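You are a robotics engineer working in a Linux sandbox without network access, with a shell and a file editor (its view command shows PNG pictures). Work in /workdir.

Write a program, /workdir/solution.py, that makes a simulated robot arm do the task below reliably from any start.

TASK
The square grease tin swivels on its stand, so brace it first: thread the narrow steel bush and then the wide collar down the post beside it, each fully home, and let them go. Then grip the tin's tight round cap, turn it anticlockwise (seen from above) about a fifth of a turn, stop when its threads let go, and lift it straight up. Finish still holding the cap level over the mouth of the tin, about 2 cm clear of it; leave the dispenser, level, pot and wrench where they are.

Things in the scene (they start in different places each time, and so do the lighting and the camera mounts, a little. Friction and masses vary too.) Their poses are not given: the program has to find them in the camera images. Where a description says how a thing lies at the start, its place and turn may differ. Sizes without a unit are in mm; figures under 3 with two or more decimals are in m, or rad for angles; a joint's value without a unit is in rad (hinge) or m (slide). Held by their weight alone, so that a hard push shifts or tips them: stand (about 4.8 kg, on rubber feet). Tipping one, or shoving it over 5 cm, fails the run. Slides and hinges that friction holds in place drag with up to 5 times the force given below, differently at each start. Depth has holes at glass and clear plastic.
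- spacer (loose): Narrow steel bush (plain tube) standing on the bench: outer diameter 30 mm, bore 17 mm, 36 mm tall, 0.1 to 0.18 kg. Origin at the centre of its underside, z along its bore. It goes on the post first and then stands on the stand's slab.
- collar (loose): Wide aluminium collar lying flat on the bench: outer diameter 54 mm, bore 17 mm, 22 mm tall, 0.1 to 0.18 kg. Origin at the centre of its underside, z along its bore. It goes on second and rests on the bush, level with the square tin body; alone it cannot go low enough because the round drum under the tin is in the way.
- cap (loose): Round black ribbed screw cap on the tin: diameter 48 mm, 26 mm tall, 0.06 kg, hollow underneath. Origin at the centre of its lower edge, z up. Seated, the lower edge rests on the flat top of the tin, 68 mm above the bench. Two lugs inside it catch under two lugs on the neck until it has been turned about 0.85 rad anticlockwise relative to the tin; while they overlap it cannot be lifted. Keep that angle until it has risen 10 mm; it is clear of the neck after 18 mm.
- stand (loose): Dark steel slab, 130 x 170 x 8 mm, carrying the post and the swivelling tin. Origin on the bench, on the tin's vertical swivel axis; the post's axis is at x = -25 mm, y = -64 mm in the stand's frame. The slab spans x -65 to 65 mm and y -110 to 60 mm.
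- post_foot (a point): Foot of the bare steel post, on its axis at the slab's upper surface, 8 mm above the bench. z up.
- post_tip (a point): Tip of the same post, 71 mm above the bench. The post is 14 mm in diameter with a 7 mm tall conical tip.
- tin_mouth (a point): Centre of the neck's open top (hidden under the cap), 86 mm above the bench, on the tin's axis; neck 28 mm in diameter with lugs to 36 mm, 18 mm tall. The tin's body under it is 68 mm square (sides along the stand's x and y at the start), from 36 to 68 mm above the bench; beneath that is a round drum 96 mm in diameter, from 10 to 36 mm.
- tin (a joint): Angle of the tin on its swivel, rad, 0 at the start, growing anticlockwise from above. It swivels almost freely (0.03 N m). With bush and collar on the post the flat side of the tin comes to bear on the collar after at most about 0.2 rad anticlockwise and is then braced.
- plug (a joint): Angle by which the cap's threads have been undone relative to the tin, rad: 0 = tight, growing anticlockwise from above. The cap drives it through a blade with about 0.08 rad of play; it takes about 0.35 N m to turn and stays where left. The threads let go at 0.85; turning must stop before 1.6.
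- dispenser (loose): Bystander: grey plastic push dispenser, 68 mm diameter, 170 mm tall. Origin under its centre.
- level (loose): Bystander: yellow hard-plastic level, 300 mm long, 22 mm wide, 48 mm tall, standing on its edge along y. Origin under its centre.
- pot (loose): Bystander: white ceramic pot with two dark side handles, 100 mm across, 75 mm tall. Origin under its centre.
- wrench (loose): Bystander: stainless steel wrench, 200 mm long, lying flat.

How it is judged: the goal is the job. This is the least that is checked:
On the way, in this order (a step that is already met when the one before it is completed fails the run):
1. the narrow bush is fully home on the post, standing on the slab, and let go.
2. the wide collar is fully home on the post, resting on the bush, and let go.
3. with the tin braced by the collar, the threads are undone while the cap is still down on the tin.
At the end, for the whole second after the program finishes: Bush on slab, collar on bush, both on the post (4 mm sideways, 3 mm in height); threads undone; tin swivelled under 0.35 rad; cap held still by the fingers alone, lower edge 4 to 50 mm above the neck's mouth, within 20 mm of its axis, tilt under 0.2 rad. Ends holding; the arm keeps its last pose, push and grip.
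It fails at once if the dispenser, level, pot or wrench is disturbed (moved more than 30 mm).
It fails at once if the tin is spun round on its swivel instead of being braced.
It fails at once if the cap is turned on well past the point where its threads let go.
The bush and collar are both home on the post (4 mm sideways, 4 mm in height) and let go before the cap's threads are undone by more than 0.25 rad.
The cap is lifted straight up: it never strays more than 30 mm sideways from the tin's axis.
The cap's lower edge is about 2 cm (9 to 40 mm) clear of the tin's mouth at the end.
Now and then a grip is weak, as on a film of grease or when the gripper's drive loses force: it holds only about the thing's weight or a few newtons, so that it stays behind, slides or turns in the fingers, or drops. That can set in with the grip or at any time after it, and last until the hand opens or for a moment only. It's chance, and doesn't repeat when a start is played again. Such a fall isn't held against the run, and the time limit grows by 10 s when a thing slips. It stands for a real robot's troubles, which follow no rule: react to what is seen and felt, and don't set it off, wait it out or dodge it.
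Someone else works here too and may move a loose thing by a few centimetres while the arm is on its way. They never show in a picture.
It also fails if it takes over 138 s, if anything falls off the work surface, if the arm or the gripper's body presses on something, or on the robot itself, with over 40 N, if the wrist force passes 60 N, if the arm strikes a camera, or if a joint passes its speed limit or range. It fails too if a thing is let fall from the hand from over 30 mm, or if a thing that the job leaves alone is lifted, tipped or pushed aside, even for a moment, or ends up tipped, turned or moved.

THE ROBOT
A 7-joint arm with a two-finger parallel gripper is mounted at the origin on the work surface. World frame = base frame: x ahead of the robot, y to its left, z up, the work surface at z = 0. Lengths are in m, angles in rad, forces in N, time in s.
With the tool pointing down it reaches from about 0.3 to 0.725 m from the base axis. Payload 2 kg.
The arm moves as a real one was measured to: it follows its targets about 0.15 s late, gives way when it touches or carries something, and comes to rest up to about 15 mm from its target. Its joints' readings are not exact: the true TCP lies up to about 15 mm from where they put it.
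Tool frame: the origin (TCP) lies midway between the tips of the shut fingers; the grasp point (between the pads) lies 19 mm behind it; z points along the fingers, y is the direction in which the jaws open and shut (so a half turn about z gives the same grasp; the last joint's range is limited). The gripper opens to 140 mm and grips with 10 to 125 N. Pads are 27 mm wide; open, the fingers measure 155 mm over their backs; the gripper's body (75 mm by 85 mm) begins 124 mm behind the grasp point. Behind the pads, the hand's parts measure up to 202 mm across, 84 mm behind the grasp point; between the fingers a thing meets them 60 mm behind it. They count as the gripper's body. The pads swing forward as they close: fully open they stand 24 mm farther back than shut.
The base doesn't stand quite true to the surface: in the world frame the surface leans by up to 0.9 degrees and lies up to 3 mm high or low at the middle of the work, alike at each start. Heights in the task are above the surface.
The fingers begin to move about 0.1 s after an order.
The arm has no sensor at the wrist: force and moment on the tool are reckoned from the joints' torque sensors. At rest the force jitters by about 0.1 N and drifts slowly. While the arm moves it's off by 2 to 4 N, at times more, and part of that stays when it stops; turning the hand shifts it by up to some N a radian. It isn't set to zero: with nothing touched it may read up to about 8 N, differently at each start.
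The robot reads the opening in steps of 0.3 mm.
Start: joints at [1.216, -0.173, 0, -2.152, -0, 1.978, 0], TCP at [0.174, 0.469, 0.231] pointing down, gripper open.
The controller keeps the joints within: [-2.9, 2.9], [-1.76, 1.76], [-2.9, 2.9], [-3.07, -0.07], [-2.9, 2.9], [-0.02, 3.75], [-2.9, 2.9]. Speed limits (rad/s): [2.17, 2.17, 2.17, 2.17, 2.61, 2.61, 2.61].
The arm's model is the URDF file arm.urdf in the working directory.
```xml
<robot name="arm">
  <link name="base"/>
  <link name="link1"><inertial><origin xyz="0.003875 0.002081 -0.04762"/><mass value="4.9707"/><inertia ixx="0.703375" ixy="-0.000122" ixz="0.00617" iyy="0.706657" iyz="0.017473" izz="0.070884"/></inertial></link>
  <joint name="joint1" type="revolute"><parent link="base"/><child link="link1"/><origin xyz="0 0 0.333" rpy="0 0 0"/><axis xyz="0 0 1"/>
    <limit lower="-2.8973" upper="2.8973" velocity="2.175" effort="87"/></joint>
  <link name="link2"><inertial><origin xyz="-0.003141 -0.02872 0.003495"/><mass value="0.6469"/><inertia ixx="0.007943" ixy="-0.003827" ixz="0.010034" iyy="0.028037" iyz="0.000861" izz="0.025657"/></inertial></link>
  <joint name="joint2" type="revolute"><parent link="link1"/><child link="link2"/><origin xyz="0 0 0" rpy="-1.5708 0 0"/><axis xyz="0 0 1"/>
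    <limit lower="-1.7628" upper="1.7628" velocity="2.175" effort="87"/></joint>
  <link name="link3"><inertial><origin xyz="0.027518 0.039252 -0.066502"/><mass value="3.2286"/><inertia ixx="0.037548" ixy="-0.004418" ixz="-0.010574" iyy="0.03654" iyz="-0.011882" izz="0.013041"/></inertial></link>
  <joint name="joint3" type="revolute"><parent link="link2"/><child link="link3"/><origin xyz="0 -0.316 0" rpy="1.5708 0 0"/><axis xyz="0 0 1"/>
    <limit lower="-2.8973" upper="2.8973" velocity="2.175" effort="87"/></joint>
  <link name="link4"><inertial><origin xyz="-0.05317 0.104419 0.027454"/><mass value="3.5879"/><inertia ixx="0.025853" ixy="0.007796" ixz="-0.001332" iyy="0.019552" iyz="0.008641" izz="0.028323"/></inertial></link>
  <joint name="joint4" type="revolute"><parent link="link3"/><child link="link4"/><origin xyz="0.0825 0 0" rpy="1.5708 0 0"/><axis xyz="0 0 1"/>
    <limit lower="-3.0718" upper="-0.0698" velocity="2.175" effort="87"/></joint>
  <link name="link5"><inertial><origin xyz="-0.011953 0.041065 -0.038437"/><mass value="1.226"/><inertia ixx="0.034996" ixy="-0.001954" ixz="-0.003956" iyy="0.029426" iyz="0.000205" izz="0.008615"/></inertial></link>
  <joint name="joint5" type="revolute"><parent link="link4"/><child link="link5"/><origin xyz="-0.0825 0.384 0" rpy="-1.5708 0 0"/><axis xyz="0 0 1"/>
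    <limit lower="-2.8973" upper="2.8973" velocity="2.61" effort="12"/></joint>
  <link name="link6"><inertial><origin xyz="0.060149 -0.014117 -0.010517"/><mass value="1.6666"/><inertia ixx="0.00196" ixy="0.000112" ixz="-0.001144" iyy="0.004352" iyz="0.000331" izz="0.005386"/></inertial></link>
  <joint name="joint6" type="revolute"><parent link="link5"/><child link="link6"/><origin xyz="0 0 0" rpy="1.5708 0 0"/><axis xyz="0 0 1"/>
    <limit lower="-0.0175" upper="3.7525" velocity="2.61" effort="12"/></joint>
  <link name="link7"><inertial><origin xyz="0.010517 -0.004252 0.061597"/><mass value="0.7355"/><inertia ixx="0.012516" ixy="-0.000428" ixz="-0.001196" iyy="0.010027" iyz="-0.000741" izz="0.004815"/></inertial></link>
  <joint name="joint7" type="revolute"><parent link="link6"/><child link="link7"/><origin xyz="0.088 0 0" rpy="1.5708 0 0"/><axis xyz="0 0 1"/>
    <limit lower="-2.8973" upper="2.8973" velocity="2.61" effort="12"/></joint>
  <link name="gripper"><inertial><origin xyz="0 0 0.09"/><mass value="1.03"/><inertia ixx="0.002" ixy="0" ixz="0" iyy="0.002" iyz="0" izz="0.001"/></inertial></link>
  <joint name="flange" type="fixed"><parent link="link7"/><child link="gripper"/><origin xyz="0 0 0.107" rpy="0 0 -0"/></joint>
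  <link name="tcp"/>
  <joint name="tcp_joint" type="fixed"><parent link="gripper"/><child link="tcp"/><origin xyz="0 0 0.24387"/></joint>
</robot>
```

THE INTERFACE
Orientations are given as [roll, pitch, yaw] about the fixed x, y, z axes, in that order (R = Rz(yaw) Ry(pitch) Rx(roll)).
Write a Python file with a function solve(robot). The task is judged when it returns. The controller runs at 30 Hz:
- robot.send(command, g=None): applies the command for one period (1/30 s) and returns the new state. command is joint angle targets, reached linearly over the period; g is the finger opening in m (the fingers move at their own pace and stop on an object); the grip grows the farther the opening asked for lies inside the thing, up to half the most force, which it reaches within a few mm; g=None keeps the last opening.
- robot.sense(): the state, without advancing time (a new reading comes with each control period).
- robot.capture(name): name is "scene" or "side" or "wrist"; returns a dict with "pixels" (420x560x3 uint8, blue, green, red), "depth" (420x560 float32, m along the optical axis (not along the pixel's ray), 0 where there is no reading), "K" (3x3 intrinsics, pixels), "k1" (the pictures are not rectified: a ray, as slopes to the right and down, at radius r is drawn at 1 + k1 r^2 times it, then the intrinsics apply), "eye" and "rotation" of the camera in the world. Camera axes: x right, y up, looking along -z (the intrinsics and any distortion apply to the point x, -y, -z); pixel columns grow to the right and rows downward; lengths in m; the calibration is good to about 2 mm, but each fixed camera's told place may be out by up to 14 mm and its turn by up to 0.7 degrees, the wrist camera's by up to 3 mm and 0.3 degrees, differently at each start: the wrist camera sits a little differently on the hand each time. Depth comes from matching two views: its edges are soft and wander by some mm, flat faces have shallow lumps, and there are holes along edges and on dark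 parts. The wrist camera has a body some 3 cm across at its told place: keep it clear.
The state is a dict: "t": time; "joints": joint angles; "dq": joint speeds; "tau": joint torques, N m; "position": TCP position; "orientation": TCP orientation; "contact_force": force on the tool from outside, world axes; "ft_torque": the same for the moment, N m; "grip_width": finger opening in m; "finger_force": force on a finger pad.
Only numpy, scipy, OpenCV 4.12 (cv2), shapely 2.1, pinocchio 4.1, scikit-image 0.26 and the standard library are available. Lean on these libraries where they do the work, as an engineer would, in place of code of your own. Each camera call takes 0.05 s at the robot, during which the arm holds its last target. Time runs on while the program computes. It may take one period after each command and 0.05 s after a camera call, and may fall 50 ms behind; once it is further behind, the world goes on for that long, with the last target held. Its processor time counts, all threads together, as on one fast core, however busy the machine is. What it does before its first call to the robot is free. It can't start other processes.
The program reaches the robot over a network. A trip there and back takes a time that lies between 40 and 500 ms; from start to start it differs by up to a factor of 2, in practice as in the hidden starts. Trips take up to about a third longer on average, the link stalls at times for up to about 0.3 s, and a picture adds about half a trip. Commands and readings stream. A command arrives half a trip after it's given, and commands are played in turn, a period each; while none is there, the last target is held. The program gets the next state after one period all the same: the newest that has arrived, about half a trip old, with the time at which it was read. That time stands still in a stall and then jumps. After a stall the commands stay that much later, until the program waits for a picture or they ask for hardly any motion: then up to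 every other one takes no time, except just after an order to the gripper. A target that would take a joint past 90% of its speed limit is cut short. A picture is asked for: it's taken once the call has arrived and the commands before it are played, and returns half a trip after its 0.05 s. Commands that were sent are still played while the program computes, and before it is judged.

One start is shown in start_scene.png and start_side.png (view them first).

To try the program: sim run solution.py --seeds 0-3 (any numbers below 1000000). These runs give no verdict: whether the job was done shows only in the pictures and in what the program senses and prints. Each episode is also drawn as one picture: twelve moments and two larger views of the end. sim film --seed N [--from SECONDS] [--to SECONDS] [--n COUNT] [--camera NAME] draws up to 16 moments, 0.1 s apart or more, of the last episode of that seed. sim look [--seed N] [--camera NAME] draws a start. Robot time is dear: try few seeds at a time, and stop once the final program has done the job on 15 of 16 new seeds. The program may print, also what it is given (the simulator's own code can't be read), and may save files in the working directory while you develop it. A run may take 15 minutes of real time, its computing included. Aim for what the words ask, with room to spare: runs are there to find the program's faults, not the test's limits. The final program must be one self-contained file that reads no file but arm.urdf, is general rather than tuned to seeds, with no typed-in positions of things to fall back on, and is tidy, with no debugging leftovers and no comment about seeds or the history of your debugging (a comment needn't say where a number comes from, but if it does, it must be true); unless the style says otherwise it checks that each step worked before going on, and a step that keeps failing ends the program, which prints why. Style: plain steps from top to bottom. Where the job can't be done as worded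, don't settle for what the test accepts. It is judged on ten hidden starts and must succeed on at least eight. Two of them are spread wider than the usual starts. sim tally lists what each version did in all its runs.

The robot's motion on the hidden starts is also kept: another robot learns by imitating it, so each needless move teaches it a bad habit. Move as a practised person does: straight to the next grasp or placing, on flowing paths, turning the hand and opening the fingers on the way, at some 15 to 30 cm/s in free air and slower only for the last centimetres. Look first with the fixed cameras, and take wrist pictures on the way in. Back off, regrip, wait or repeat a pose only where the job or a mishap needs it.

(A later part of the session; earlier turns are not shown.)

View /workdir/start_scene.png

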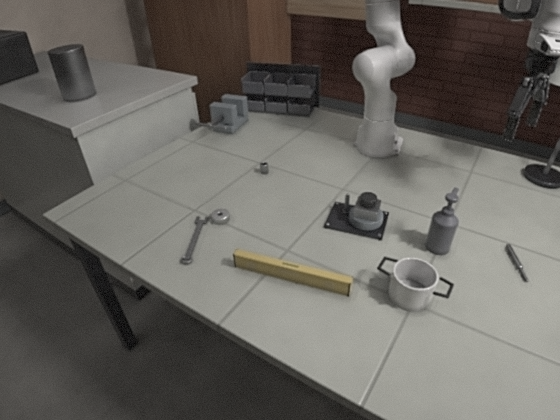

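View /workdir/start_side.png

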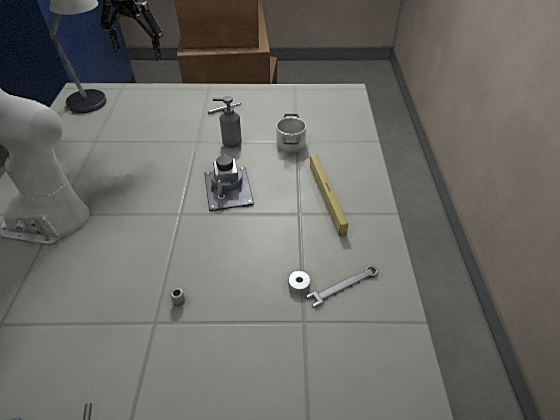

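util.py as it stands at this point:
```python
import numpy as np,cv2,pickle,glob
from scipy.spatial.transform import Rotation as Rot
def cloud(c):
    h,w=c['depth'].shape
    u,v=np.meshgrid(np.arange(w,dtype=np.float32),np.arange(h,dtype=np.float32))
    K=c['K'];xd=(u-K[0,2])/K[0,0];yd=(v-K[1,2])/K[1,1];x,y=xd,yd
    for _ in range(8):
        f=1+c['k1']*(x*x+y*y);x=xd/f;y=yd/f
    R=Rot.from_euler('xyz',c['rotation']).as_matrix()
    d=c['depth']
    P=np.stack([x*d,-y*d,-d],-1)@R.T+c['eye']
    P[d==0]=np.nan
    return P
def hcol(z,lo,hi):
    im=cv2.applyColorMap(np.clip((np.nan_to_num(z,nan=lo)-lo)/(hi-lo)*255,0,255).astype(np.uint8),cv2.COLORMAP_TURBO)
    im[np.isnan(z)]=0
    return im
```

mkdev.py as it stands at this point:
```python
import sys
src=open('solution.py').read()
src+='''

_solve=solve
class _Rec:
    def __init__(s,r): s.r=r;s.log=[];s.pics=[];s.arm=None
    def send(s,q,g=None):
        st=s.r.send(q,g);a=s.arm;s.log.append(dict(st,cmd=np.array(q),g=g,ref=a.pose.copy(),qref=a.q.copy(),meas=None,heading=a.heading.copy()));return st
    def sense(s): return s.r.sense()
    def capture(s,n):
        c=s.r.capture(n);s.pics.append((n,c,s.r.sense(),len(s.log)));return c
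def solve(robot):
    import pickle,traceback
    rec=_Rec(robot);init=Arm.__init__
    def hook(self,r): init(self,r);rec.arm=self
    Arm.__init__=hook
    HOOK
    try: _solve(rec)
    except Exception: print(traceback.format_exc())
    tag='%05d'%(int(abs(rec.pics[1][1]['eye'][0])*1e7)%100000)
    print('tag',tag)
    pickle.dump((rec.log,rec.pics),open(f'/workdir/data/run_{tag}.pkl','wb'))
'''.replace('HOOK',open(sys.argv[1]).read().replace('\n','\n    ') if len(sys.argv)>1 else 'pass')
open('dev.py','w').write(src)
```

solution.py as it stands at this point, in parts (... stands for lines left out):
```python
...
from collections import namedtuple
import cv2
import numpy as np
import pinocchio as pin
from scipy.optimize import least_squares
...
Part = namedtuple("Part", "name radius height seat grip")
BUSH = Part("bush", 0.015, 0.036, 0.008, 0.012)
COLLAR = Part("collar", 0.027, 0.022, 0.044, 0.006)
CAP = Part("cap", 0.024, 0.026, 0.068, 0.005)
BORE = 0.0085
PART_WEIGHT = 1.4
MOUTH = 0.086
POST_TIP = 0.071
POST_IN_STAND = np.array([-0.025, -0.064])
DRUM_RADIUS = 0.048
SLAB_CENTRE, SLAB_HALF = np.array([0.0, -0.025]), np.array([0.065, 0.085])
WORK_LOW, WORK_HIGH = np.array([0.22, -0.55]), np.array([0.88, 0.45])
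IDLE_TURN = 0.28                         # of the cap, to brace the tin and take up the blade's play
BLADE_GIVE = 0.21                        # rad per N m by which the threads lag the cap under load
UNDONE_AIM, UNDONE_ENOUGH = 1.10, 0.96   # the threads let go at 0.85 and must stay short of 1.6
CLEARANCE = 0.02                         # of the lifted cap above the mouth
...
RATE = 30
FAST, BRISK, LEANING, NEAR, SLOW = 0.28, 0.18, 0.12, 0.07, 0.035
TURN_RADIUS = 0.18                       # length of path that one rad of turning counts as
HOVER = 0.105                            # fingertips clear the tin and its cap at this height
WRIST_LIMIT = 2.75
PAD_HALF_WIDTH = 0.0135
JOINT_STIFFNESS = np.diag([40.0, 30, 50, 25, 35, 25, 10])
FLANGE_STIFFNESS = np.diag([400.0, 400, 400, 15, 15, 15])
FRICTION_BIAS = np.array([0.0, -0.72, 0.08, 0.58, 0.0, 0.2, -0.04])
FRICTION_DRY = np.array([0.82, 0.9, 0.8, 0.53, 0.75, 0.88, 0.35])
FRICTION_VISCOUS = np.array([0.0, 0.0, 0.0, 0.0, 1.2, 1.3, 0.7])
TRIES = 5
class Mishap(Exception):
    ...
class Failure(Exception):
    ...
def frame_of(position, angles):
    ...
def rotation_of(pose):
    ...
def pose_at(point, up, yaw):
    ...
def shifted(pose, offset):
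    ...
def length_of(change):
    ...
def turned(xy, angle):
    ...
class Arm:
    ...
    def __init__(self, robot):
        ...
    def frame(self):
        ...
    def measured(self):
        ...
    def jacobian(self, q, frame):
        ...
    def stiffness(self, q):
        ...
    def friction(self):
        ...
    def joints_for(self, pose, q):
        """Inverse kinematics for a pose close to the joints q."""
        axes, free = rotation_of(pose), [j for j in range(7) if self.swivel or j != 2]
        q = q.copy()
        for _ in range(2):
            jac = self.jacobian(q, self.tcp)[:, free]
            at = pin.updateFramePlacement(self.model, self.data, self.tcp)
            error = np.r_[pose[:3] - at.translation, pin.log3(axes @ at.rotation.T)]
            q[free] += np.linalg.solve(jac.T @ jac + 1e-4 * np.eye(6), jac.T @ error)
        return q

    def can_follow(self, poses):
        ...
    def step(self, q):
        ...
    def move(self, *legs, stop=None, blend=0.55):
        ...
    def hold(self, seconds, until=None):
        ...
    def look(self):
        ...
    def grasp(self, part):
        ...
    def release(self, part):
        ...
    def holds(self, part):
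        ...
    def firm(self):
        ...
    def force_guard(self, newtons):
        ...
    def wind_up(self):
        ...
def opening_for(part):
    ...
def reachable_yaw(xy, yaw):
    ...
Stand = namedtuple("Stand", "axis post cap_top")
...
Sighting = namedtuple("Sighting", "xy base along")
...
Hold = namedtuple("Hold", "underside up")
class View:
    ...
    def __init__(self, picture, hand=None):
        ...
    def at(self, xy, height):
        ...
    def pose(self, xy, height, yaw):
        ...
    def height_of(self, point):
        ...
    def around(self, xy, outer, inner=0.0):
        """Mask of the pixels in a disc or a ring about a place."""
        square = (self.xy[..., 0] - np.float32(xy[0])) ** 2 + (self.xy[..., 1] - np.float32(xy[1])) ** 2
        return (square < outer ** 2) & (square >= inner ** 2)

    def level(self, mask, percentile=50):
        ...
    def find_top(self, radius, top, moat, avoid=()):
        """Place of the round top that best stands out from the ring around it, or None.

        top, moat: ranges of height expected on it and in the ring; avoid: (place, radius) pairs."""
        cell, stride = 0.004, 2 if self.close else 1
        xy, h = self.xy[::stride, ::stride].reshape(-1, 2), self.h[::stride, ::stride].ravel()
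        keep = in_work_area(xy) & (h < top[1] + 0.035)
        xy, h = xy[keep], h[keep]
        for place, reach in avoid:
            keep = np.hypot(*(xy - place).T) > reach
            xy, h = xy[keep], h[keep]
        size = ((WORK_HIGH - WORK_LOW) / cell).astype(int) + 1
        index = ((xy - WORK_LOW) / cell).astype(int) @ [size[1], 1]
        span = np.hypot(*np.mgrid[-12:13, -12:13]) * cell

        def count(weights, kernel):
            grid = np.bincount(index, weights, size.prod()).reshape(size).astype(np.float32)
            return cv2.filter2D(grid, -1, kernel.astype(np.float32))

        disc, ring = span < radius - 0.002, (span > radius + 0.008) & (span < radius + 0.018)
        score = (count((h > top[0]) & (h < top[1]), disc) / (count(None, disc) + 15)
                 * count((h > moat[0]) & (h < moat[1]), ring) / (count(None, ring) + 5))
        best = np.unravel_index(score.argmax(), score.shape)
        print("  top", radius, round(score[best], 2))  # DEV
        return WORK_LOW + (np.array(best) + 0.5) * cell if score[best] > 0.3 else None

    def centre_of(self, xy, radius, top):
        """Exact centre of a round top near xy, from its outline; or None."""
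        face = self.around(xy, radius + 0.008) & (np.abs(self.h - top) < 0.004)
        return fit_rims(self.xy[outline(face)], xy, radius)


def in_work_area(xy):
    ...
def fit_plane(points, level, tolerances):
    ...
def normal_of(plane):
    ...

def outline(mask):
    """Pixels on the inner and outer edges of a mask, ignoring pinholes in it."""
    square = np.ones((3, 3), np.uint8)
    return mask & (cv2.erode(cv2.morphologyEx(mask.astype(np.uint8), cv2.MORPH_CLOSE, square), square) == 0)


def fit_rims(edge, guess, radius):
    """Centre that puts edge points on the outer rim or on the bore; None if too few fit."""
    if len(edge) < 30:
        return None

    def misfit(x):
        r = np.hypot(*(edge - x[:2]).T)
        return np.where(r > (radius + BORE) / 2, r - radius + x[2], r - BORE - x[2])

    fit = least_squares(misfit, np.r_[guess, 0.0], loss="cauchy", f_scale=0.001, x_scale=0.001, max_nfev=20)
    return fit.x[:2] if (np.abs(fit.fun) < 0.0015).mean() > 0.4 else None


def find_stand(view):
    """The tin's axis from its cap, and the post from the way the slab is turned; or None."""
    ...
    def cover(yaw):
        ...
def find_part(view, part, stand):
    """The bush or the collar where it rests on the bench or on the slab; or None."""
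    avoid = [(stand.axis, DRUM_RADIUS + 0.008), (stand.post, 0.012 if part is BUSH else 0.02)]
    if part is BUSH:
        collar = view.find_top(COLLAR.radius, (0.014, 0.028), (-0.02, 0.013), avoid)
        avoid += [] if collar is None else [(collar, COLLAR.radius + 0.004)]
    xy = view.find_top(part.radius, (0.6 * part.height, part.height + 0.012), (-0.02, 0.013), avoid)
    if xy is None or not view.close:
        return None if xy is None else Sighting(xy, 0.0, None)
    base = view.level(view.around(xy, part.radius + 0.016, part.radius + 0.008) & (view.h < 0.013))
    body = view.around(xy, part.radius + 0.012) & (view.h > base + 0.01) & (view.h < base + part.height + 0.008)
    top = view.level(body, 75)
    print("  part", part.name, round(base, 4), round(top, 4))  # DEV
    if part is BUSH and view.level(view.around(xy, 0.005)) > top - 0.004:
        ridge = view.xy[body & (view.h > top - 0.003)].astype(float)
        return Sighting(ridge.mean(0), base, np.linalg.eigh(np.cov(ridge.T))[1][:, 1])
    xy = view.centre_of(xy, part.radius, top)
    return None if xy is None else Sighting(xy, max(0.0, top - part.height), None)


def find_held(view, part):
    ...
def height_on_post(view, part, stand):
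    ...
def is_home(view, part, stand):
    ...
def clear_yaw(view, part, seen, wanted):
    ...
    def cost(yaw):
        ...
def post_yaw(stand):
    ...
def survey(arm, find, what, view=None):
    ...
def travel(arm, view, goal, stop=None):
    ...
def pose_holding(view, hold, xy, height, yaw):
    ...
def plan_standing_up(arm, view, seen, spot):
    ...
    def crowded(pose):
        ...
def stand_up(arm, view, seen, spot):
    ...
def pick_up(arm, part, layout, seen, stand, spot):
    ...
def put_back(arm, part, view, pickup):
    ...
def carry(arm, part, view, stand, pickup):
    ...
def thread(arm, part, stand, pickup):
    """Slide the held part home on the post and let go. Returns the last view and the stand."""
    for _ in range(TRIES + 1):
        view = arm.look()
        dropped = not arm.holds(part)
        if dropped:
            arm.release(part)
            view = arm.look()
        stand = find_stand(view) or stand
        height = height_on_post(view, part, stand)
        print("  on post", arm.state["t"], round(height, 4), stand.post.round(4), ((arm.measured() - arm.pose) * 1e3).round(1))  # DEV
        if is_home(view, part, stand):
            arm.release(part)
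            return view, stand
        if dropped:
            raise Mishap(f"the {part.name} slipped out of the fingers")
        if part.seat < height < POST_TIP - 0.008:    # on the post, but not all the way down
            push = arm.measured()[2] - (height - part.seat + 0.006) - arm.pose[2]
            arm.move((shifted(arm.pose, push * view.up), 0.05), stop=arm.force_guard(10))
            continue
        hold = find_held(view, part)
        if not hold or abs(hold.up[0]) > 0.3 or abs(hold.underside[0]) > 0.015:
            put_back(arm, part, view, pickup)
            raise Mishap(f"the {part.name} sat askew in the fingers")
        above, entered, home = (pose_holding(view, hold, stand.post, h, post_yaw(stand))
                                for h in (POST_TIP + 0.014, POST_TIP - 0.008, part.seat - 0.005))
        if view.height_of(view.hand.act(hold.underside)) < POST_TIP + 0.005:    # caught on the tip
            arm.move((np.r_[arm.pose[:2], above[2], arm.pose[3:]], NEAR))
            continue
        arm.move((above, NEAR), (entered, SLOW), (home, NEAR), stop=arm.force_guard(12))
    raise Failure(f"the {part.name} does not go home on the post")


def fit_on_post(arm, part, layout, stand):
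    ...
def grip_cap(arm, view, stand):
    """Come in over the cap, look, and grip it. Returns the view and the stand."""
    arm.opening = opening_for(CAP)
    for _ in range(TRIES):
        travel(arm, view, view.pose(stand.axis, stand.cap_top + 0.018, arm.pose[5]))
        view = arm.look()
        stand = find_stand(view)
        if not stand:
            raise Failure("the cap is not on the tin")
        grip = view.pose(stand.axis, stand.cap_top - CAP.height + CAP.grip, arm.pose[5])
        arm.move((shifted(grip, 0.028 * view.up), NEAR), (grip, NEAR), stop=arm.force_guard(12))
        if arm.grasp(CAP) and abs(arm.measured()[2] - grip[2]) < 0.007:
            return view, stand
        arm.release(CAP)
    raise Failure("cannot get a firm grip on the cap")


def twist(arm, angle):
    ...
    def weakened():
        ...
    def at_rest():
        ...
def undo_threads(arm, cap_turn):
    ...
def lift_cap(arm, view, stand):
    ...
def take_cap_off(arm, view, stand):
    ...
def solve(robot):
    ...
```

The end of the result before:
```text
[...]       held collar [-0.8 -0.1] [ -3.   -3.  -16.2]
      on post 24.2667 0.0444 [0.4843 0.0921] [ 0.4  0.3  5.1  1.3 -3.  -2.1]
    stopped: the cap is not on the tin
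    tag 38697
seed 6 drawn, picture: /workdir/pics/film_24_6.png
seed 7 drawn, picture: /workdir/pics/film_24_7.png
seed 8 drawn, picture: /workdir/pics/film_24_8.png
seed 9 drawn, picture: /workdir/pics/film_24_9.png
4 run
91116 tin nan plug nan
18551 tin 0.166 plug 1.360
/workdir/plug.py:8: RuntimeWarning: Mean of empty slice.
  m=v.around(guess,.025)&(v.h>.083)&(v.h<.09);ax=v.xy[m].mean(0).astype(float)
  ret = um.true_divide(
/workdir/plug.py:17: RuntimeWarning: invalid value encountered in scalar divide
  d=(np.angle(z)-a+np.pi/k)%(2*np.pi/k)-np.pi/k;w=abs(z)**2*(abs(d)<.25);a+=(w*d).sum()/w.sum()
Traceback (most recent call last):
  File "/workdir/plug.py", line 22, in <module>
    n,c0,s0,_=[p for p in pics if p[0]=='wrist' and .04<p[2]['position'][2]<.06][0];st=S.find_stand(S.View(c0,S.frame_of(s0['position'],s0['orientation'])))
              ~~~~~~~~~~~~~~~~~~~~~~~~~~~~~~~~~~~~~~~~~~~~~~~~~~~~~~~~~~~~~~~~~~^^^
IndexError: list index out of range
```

```bash
cd /workdir; cat > t6.py <<'E'
from util import *
import solution as S,sys
ims=[]
for tag in sys.argv[1:]:
    log,pics=pickle.load(open(f'data/run_{tag}.pkl','rb'));n,c,s,i=pics[-1]
    v=S.View(c,S.frame_of(s['position'],s['orientation']));print(S.find_stand(v))
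    sl=np.s_[150:330,190:360]
    ims.append(cv2.resize(np.vstack([c['pixels'][sl],hcol(v.h,-.005,.13)[sl]]),None,fx=3.5,fy=3.5,interpolation=0))
cv2.imwrite('m.png',np.hstack(ims))
E
python3 t6.py 91116 38697 46651
```

View /workdir/m.png

```text
  top 0.024 0.93
None
  top 0.024 0.93
None
  top 0.024 0.01
None
```

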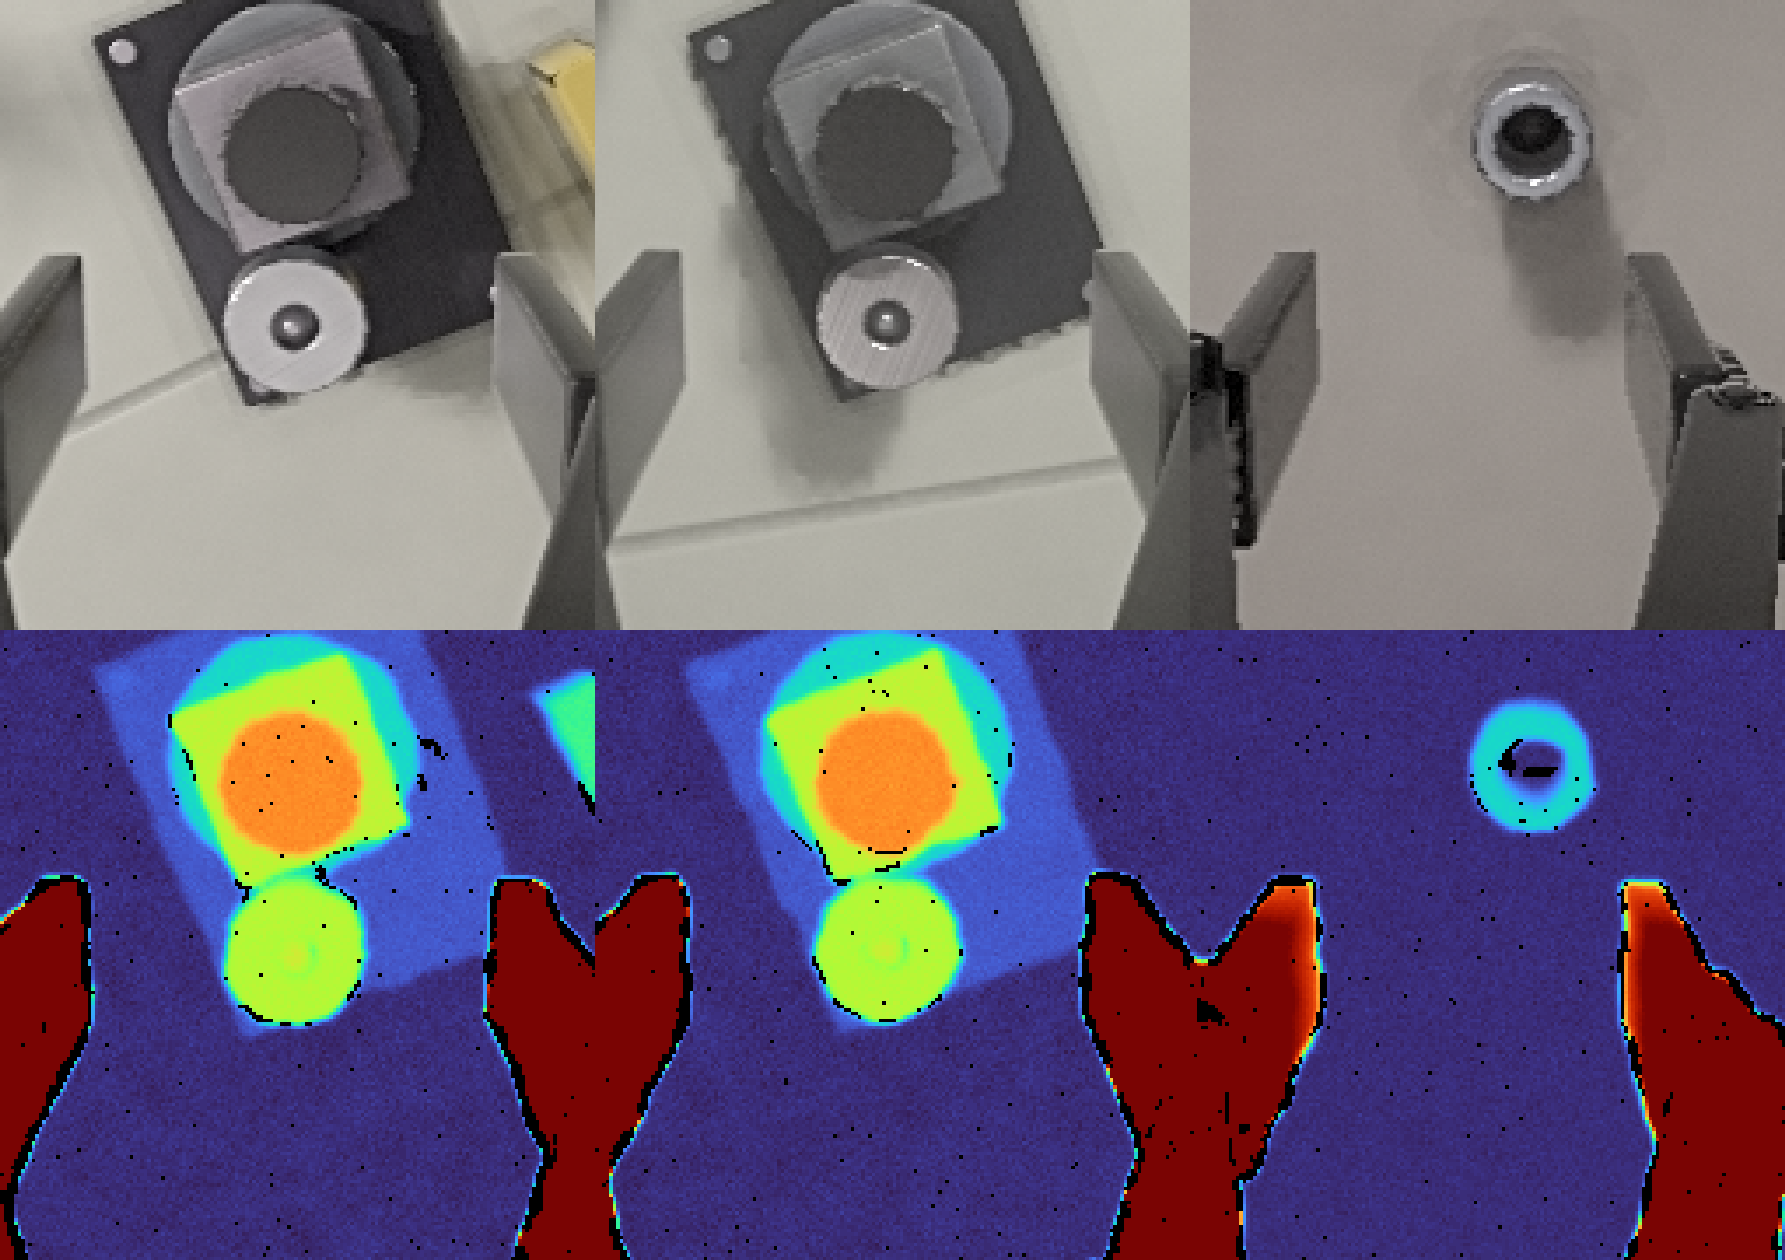

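```bash
cd /workdir; wc -l solution.py; grep -c "^def " solution.py; grep "^def " solution.py | sort | uniq -d; python3 - <<'E'
s=open('solution.py').read()
def R(a,b):
    global s
    assert s.count(a)==1,(s.count(a),a)
    s=s.replace(a,b)
R("np.eye(6), jac","np.eye(len(free)), jac")
R('''        return WORK_LOW + (np.array(best) + 0.5) * cell if score[best] > 0.3 else None
''','''        if score[best] < 0.3:
            return None
        place, xy = WORK_LOW + (np.array(best) + 0.5) * cell, xy[on_top].astype(float)
        for _ in range(3):
            place = xy[np.hypot(*(xy - place).T) < radius + 0.008].mean(0)
        return place
''')
R('''        score = (count((h > top[0]) & (h < top[1]), disc)''','''        on_top = (h > top[0]) & (h < top[1])
        score = (count(on_top, disc)''')
R('''        return fit_rims(self.xy[outline(face)], xy, radius)''','''        return fit_rims(self.xy[outline(face)], self.xy[face].mean(0), radius) if face.any() else None''')
R("max_nfev=20","max_nfev=40")
R("if part is BUSH and view.level(view.around(xy, 0.005)) > top - 0.004:","if part is BUSH and top - base < 0.033 and view.level(view.around(xy, 0.005)) > top - 0.004:")
open('solution.py','w').write(s)
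E
cat > t7.py <<'E'
from util import *
import solution as S,sys,io,contextlib,time
np.set_printoptions(precision=1,suppress=True)
fr=[];ls=S.least_squares
def spy(*a,**k):
    f=ls(*a,**k);fr.append(round((abs(f.fun)<.0015).mean(),2));return f
S.least_squares=spy
for f in sorted(glob.glob('data/run_*')):
    log,pics=pickle.load(open(f,'rb'))
    if pics[0][0]!='wrist': continue
    n,c,s,i=pics[0];mount=S.frame_of(c['eye'],c['rotation']).inverse()*S.frame_of(s['position'],s['orientation'])
    print(f)
    for n,c,s,i in pics[1:12]:
        fr.clear();o=io.StringIO()
        with contextlib.redirect_stdout(o):
            v=S.View(c,S.frame_of(c['eye'],c['rotation'])*mount if n=='wrist' else None);w=s['grip_width']
            if n!='wrist':
                st=S.find_stand(v);r=[st.post,S.find_part(v,S.BUSH,st).xy,S.find_part(v,S.COLLAR,st).xy]
            elif abs(w-.058)<.002 or abs(w-.082)<.002:
                r=S.find_part(v,S.BUSH if w<.07 else S.COLLAR,st);r=[r.xy,r.along] if r else [None]
            else:
                x=S.find_stand(v);r=[x.axis,x.post] if x else [None]
        print('  ',n,round(w,3),round(s['position'][2],3),[None if x is None else x*1e3 for x in r],[float(x) for x in fr],[l.split()[2] for l in o.getvalue().splitlines() if 'top' in l])
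E
python3 t7.py | sed 's/array//g'
```

```text
756 solution.py
36
data/run_05572.pkl
   side 0.14 0.231 [([478.2,  20.4]), ([ 589.2, -113.6]), ([ 539.8, -246.4])] [] ['0.77', '0.84', '0.7', '0.84']
   wrist 0.058 0.105 [([ 595.8, -142.3]), None] [0.92] ['0.72', '0.67']
   wrist 0.027 0.111 [([514.5,  59.7]), ([471.9,   5.8])] [1.0] ['0.97']
   wrist 0.027 0.021 [([513.2,  60.9]), ([471. ,   6.7])] [1.0] ['0.99']
   side 0.058 0.111 [([474.3,  11.5]), ([ 606.6, -120.9]), ([ 540.4, -246.5])] [] ['0.62', '0.86', '0.68', '0.87']
   wrist 0.058 0.107 [([ 595.2, -141.6]), None] [0.85] ['0.77', '0.69']
   wrist 0.027 0.11 [([514.4,  59.7]), ([471.8,   5.8])] [0.99] ['0.98']
   wrist 0.027 0.02 [([513.3,  60.9]), ([471.1,   6.6])] [0.99] ['0.99']
   side 0.058 0.111 [([474.5,  14.6]), ([ 607. , -118.6]), ([ 540.6, -246.5])] [] ['0.62', '0.84', '0.67', '0.86']
   wrist 0.058 0.107 [([ 595.3, -140.7]), None] [0.9] ['0.81', '0.61']
   wrist 0.026 0.111 [([514.4,  59.6]), ([471.8,   5.7])] [0.99] ['0.97']
data/run_06677.pkl
   side 0.14 0.231 [([546.3,  55.1]), ([ 633.9, -205.3]), ([ 366.8, -276.1])] [] ['0.81', '0.84', '0.77', '0.85']
   wrist 0.058 0.114 [([ 642.2, -213.1]), None] [0.93] ['0.16', '0.65']
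   wrist 0.026 0.108 [([595.6, 114.3]), ([560.6,  55.1])] [1.0] ['0.97']
   wrist 0.026 0.02 [([594.9, 115.5]), ([560.2,  56.2])] [1.0] ['0.99']
   wrist 0.082 0.117 [([ 370.6, -279.9]), None] [0.97] ['0.87']
   wrist 0.05 0.103 [([595.7, 114. ]), ([560.5,  55. ])] [1.0] ['0.97']
   wrist 0.05 0.05 [([595. , 114.9]), ([560. ,  55.8])] [1.0] ['0.99']
   wrist 0.076 0.111 [([610.8, 136.4]), ([565.9,  84.4])] [0.51] ['0.84']
   wrist 0.048 0.072 [([608. , 134.6]), ([566.4,  79.8])] [0.53] ['0.68']
   wrist 0.048 0.072 [([586.2, 132.1]), ([559.3,  68.8])] [0.48] ['0.72']
   wrist 0.045 0.072 [([586.8, 131.8]), ([559.3,  68.8])] [0.51] ['0.72']
data/run_15793.pkl
   side 0.14 0.231 [([599.5, -31.7]), ([ 677.6, -186.4]), ([ 571., -389.])] [] ['0.79', '0.86', '0.61', '0.88']
   wrist 0.058 0.1 [([ 660.2, -173.9]), None] [0.95] ['0.27', '0.66']
   wrist 0.026 0.115 [([617.1,  29.2]), ([595.2, -35.9])] [1.0] ['0.97']
   wrist 0.026 0.024 [([616.6,  30.9]), ([595.1, -34.4])] [1.0] ['0.99']
   wrist 0.026 0.103 [([616.9,  29.5]), ([594.9, -35.6])] [1.0] ['0.98']
   wrist 0.026 0.024 [([616.6,  30.9]), ([595.1, -34.4])] [1.0] ['0.99']
   wrist 0.026 0.104 [([616.9,  29.6]), ([595.1, -35.5])] [1.0] ['0.98']
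   wrist 0.026 0.024 [([616.6,  30.9]), ([595. , -34.3])] [0.99] ['0.99']
data/run_18551.pkl
   side 0.14 0.231 [([585.6, -26.2]), ([ 390.8, -317.4]), ([ 580.1, -148. ])] [] ['0.82', '0.87', '0.73', '0.89']
   wrist 0.058 0.11 [([ 392.2, -331.4]), None] [0.82] ['0.15', '0.68']
   wrist 0.026 0.111 [([635.3,  21.4]), ([598.1, -36.3])] [1.0] ['0.98']
   wrist 0.026 0.023 [([634.6,  23. ]), ([597.6, -34.9])] [1.0] ['0.99']
   wrist 0.082 0.11 [([ 586.4, -160.6]), None] [0.97] ['0.85']
   wrist 0.049 0.108 [([635.2,  21.3]), ([598.1, -36.6])] [1.0] ['0.97']
   wrist 0.049 0.053 [([634.5,  22.5]), ([597.5, -35.4])] [1.0] ['0.99']
   wrist 0.076 0.113 [([647.1,  41.9]), ([603.8, -11.5])] [0.51] ['0.89']
   wrist 0.045 0.114 [None] [] ['0.09']
   wrist 0.045 0.115 [None] [] ['0.08']
data/run_20237.pkl
   side 0.14 0.231 [([647.3,  57.6]), ([ 547.5, -281.3]), ([ 648. , -297.9])] [] ['0.74', '0.86', '0.69', '0.87']
   wrist 0.058 0.102 [([ 545.6, -286.9]), None] [0.96] ['0.87', '0.64']
   side 0.058 0.111 [([649.3,  58.3]), ([ 547.7, -281.6]), ([ 649.2, -299.1])] [] ['0.79', '0.84', '0.73', '0.85']
   wrist 0.058 0.101 [([ 544.7, -287.7]), None] [0.97] ['0.85', '0.65']
   wrist 0.026 0.11 [([651., 126.]), ([646.5,  57.5])] [0.99] ['0.97']
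   wrist 0.026 0.024 [([650.2, 127.5]), ([646.1,  58.9])] [1.0] ['0.99']
   wrist 0.082 0.103 [([ 644.6, -303.9]), None] [0.99] ['0.86']
   wrist 0.05 0.103 [([650.9, 126.1]), ([646. ,  57.6])] [0.99] ['0.98']
   wrist 0.05 0.053 [([650.5, 127. ]), ([646. ,  58.5])] [1.0] ['0.99']
   wrist 0.076 0.113 [([653. , 150.7]), ([639.2,  83.4])] [0.49] ['0.87']
   wrist 0.045 0.117 [None] [] ['0.07']
data/run_38697.pkl
   side 0.14 0.231 [([466.8,  96.5]), ([ 532.3, -168.6]), ([ 383.2, -339.4])] [] ['0.79', '0.86', '0.71', '0.87']
   wrist 0.058 0.102 [([ 524.9, -193.6]), None] [0.9] ['0.4', '0.67']
   wrist 0.027 0.11 [([497.6, 159.6]), ([484.9,  92.1])] [0.98] ['0.98']
   wrist 0.027 0.02 [([496.3, 160.1]), ([483.9,  92.5])] [1.0] ['0.99']
   wrist 0.082 0.106 [([ 388.7, -352.5]), None] [0.96] ['0.85']
   wrist 0.05 0.103 [([497.3, 159.1]), ([485. ,  91.5])] [0.99] ['0.98']
   wrist 0.05 0.051 [([496.8, 159.7]), ([484.3,  92.1])] [1.0] ['0.98']
   wrist 0.076 0.111 [([504.1, 183.3]), ([480.1, 119. ])] [0.5] ['0.83']
   wrist 0.076 0.278 [None] [0.39] ['0.93']
data/run_46651.pkl
   side 0.14 0.231 [([542.2, 109.4]), ([ 468.3, -161.9]), ([ 550.6, -372.8])] [] ['0.72', '0.86', '0.65', '0.87']
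   wrist 0.058 0.103 [([ 482.5, -141.2]), None] [0.97] ['0.77', '0.62']
data/run_73176.pkl
   side 0.14 0.231 [([466.4, -41.5]), ([ 408.7, -220.3]), ([ 512.5, -222.6])] [] ['0.77', '0.82', '0.71', '0.83']
   wrist 0.058 0.104 [([ 415.7, -222.6]), None] [0.98] ['0.87', '0.63']
   wrist 0.026 0.111 [([521.4,  12.9]), ([478.6, -40.9])] [1.0] ['0.98']
   wrist 0.026 0.019 [([520.9,  14. ]), ([478.3, -39.9])] [1.0] ['0.99']
   wrist 0.082 0.106 [([ 518.3, -225.2]), None] [0.97] ['0.86']
   wrist 0.051 0.104 [([521.1,  12.7]), ([478.7, -41.3])] [1.0] ['0.98']
   wrist 0.051 0.05 [([521. ,  13.6]), ([478.6, -40.5])] [0.99] ['0.98']
   wrist 0.076 0.11 [([537.8,  32.7]), ([487.8, -14.3])] [0.5] ['0.86']
   wrist 0.045 0.072 [([536.9,  33.9]), ([488.3, -14.6])] [0.63] ['0.71']
   wrist 0.045 0.072 [([509.4,  25.7]), ([478.2, -35.5])] [0.54] ['0.72']
   wrist 0.045 0.11 [None] [] ['0.09']
data/run_91116.pkl
   side 0.14 0.231 [([617.5, 120.9]), ([532.8, -93.3]), ([ 565.7, -207.6])] [] ['0.74', '0.81', '0.68', '0.82']
   wrist 0.058 0.109 [([ 528.8, -109. ]), None] [0.94] ['0.66', '0.64']
   wrist 0.026 0.111 [([646.6, 172.5]), ([616., 111.])] [1.0] ['0.97']
   wrist 0.026 0.021 [([645.5, 173.9]), ([614.9, 112.4])] [0.99] ['0.99']
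   wrist 0.082 0.113 [([ 560.3, -222.9]), None] [0.97] ['0.87']
   wrist 0.05 0.104 [([646.3, 172.3]), ([615.5, 110.9])] [0.99] ['0.98']
   wrist 0.05 0.052 [([645.7, 173.3]), ([614.6, 112. ])] [1.0] ['0.99']
   wrist 0.076 0.112 [([657.9, 192.8]), ([617.8, 137. ])] [0.52] ['0.85']
   wrist 0.076 0.275 [([657.3, 193.7]), ([620.1, 136. ])] [0.49] ['0.93']
```

```bash
cd /workdir; python3 - <<'E'
s=open('solution.py').read()
def R(a,b):
    global s
    assert s.count(a)==1,(s.count(a),a)
    s=s.replace(a,b)
R('''"""Mask of the pixels in a disc or a ring about a place."""''','''"""Mask of the pixels in a disc or a ring about a place, without the hand's body above it."""''')
R("(square >= inner ** 2)","(square >= inner ** 2) & (self.h < 0.12)")
R("def fit_rims(edge, guess, radius):","def fit_rims(edge, guess, radius):")
R("mean() > 0.4 else","mean() > 0.55 else")
open('solution.py','w').write(s)
t=open('t7.py').read()
t=t.replace("r=[x.axis,x.post] if x else [None]","r=[x.axis,x.post] if x else [None]\n                if w<.052 and s['position'][2]>.09: r=[getattr(S.find_held(v,S.BUSH if w<.03 else S.CAP if w<.046 else S.COLLAR),'underside',None)]")
open('t7.py','w').write(t)
E
python3 t7.py | sed 's/array//g' | grep -v -E "side|0.058|0.082| 0.0[25][0-9]* \["
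```

```text
data/run_05572.pkl
   wrist 0.027 0.111 [([-2. ,  0.4, 11.9])] [1.0, 0.81] ['0.97']
   wrist 0.027 0.11 [([-2.5,  0.5, 11.6])] [0.99, 0.79] ['0.98']
   wrist 0.026 0.111 [([-2.1,  0.4, 11.6])] [0.99, 0.79] ['0.97']
data/run_06677.pkl
   wrist 0.026 0.108 [([-2.8,  0.2, 11.9])] [1.0, 0.79] ['0.97']
   wrist 0.05 0.103 [([-2. ,  0.1,  6.1])] [1.0, 0.87] ['0.97']
   wrist 0.076 0.111 [([596.1, 114.6]), ([561.3,  55.4])] [0.98] ['0.84']
   wrist 0.048 0.072 [([596.4, 115.1]), ([561.4,  56. ])] [0.74] ['0.68']
   wrist 0.048 0.072 [([595.2, 115.3]), ([560.3,  56. ])] [0.73] ['0.72']
   wrist 0.045 0.072 [([595.1, 115.2]), ([560.1,  56.1])] [0.66] ['0.72']
data/run_15793.pkl
   wrist 0.026 0.115 [([-3. ,  1.1, 11.9])] [1.0, 0.75] ['0.97']
   wrist 0.026 0.103 [([-2.9,  1.2, 11.8])] [1.0, 0.78] ['0.98']
   wrist 0.026 0.104 [([-3.1,  1.2, 11.9])] [1.0, 0.78] ['0.98']
data/run_18551.pkl
   wrist 0.026 0.111 [([-2.1,  1.9, 11.8])] [1.0, 0.81] ['0.98']
   wrist 0.049 0.108 [([-2.2,  1.8,  5.9])] [1.0, 0.86] ['0.97']
   wrist 0.076 0.113 [([636.1,  22. ]), ([599.4, -36. ])] [0.98] ['0.89']
   wrist 0.045 0.114 [([-0.6,  2. ,  5.4])] [0.8] ['0.09']
   wrist 0.045 0.115 [([-0.4,  2. ,  5.4])] [0.79] ['0.08']
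data/run_20237.pkl
   wrist 0.026 0.11 [([-1.5,  3.1, 13.4])] [0.99, 0.8] ['0.97']
   wrist 0.05 0.103 [([-1.8,  3. ,  6.7])] [0.99, 0.85] ['0.98']
   wrist 0.076 0.113 [([651.7, 127.5]), ([647.2,  58.9])] [0.98] ['0.87']
   wrist 0.045 0.117 [([-1.8,  3. ,  5. ])] [0.81] ['0.07']
data/run_38697.pkl
   wrist 0.027 0.11 [([-2.2, -0.2, 11.4])] [0.98, 0.81] ['0.98']
   wrist 0.05 0.103 [([-0.8, -0.1,  5.8])] [0.99, 0.87] ['0.98']
   wrist 0.076 0.111 [([497.8, 160. ]), ([485.1,  92.5])] [0.96] ['0.83']
   wrist 0.076 0.278 [([499.4, 157.4]), ([486.4,  89.9])] [0.92] ['0.93']
data/run_46651.pkl
data/run_73176.pkl
   wrist 0.026 0.111 [([-1.7,  1.2, 11.7])] [1.0, 0.82] ['0.98']
   wrist 0.026 0.019 [([520.9,  14. ]), ([478.3, -39.9])] [1.0] ['0.99']
   wrist 0.051 0.104 [([-2.6,  1. ,  5.8])] [1.0, 0.88] ['0.98']
   wrist 0.076 0.11 [([521.9,  12.7]), ([479.2, -41.2])] [0.99] ['0.86']
   wrist 0.045 0.072 [([521.9,  14.3]), ([479.1, -39.5])] [0.77] ['0.71']
   wrist 0.045 0.072 [([521.4,  12.1]), ([479., -42.])] [0.79] ['0.72']
   wrist 0.045 0.11 [([-1.2,  1. ,  4.4])] [0.82] ['0.09']
data/run_91116.pkl
   wrist 0.026 0.111 [([-2.4,  0. , 11.4])] [1.0, 0.79] ['0.97']
   wrist 0.05 0.104 [([-2.1,  0.2,  5.8])] [0.99, 0.86] ['0.98']
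   wrist 0.076 0.112 [([646.9, 172.8]), ([615.8, 111.5])] [0.97] ['0.85']
   wrist 0.076 0.275 [([647.3, 170. ]), ([616.2, 108.7])] [0.97] ['0.93']
```

```bash
cd /workdir; python3 - <<'E'
s=open('solution.py').read()
a='''        stand = find_stand(view)
        if not stand:
            raise Failure("the cap is not on the tin")
'''
assert a in s
s=s.replace(a,'''        seen = find_stand(view)
        if not seen:
            continue
        stand = seen
''').replace('"cannot get a firm grip on the cap"','"cannot find the cap on the tin and grip it firmly"')
open('solution.py','w').write(s)
E
python3 mkdev.py hook_plug.py; sim run dev.py --seeds 6,8,9,10 | grep -v -E "  top|  part|held|drawn" | tee out.txt; python3 plug.py $(awk '/tag /{print $2}' out.txt)
```

```text
seed 6: ran (39.88 s, 0.22 s of it while the program computed)
  peaks (forces smoothed over 0.04 s; joint_speed as a share of its limit): {'wrist_N': 9.29, 'joint_speed': 0.29}
  printed:
      yaw change 0.0
      grasp 8.075 [-0.8 -0.7 -1.5  0.7  0.9 -2.1]
      on post 10.775 nan [0.6153 0.1114] [ 0.6  0.8  0.9 -0.7 -2.4 -3.6]
      on post 13.775 0.0082 [0.615  0.1124] [ 0.1  0.7  4.8  4.  -2.  -1.5]
      yaw change 0.0
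      grasp 19.75 [-0.5 -0.1 -1.1  0.4 -1.  -1.6]
      on post 22.8583 nan [0.6154 0.111 ] [ 0.3  1.2  1.6  1.1 -2.4 -4.7]
      on post 25.4667 0.0444 [0.615  0.1119] [-0.3 -0.   3.   1.  -0.7 -1.6]
      twist 33.55 1.592 drag 1.12 True
      undone 1.076
      lifted 36.0917 0.020827550156605812 Hold(underside=array([-0.00184934,  0.00010941,  0.00411341]), up=array([ 0.,  0., -1.]))
    tag 91116
seed 8: ran (38.48 s, 0.28 s of it while the program computed)
  peaks (forces smoothed over 0.04 s; joint_speed as a share of its limit): {'wrist_N': 9.58, 'joint_speed': 0.29}; upsets: ['spacer was moved 16 mm at 4.6 s']
  printed:
      yaw change 0.0
      grasp 7.775 [-0.3 -0.5 -1.3  1.1 -1.2 -2.9]
      on post 10.35 nan [0.5473 0.1222] [ 1.   1.   1.3  0.  -2.5 -4.5]
      on post 13.5417 0.0082 [0.5462 0.1236] [ 0.1  0.9  4.8  4.2 -2.  -1.8]
      yaw change 0.0
      grasp 19.4417 [-0.6 -0.6 -0.8 -1.7 -1.3 -2.1]
      on post 22.9833 nan [0.5472 0.1222] [ 0.3  2.4  1.8  3.4 -2.5 -5. ]
      on post 25.3417 0.0443 [0.5464 0.1232] [ 0.5  0.4  5.1  1.5 -3.5 -0.8]
      twist 32.9167 1.617 drag 0.5 True
      undone 1.233
      lifted 34.9583 0.021371521580310082 Hold(underside=array([-0.00179951,  0.00237562,  0.00412504]), up=array([ 0.,  0., -1.]))
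    tag 46651
seed 9: ran (37.05 s, 0.28 s of it while the program computed)
  peaks (forces smoothed over 0.04 s; joint_speed as a share of its limit): {'wrist_N': 10.05, 'joint_speed': 0.29}; upsets: ['spacer was moved 22 mm at 4.4 s']
  printed:
      yaw change 0.0
      grasp 7.4333 [-1.  -0.9 -1.4 -0.  -0.1 -1.9]
      on post 10.0417 nan [0.4849 0.0918] [-1.6  1.1  1.3 -0.6  5.4 -5.4]
      on post 12.9583 0.0082 [0.4839 0.0926] [ 0.4  0.6  4.5  3.2 -2.7 -2. ]
      yaw change 0.0
      grasp 18.6167 [-0.1 -0.4 -0.7 -1.1 -1.8 -1.5]
      on post 21.7667 nan [0.4853 0.0913] [ 0.7  4.7  1.1  2.7 -3.  -1.8]
      on post 24.1083 0.0444 [0.4844 0.0921] [ 0.1  0.5  5.1  2.2 -2.1 -2.7]
      twist 31.425 1.606 drag 0.8 True
      undone 1.159
      lifted 33.5333 0.021240651876532263 Hold(underside=array([-0.00119612, -0.00021482,  0.00396261]), up=array([ 0.,  0., -1.]))
    tag 38697
seed 10: ran (35.73 s, 0.21 s of it while the program computed)
  peaks (forces smoothed over 0.04 s; joint_speed as a share of its limit): {'wrist_N': 9.19, 'joint_speed': 0.29}
  printed:
      yaw change 0.0
      grasp 7.6667 [-0.4 -0.7 -1.2 -0.1 -1.  -1.9]
      on post 9.8917 nan [ 0.6293 -0.0226] [ 0.6  1.3  1.3 -0.  -2.6 -3.1]
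      on post 12.8667 0.0082 [ 0.6289 -0.0213] [ 0.1  0.8  4.6  3.6 -2.9 -1.2]
      yaw change 0.0
      grasp 17.9167 [-0.2 -0.2 -0.8  0.2 -1.9 -1.4]
      on post 20.225 nan [ 0.6296 -0.023 ] [ 0.7  4.   0.2  2.6  2.1 -2. ]
      on post 22.5667 0.0444 [ 0.6289 -0.0219] [ 0.4  0.2  5.2  0.6 -3.3 -3.2]
      twist 29.9167 1.59 drag 1.15 True
      undone 1.069
      lifted 32.2833 0.02092267834041346 Hold(underside=array([-0.00130941,  0.00327631,  0.00441269]), up=array([ 0.,  0., -1.]))
    tag 87043
4 run
91116 tin 0.166 plug 1.089
46651 tin 0.173 plug 1.225
38697 tin 0.133 plug 1.189
87043 tin 0.173 plug 0.997
```

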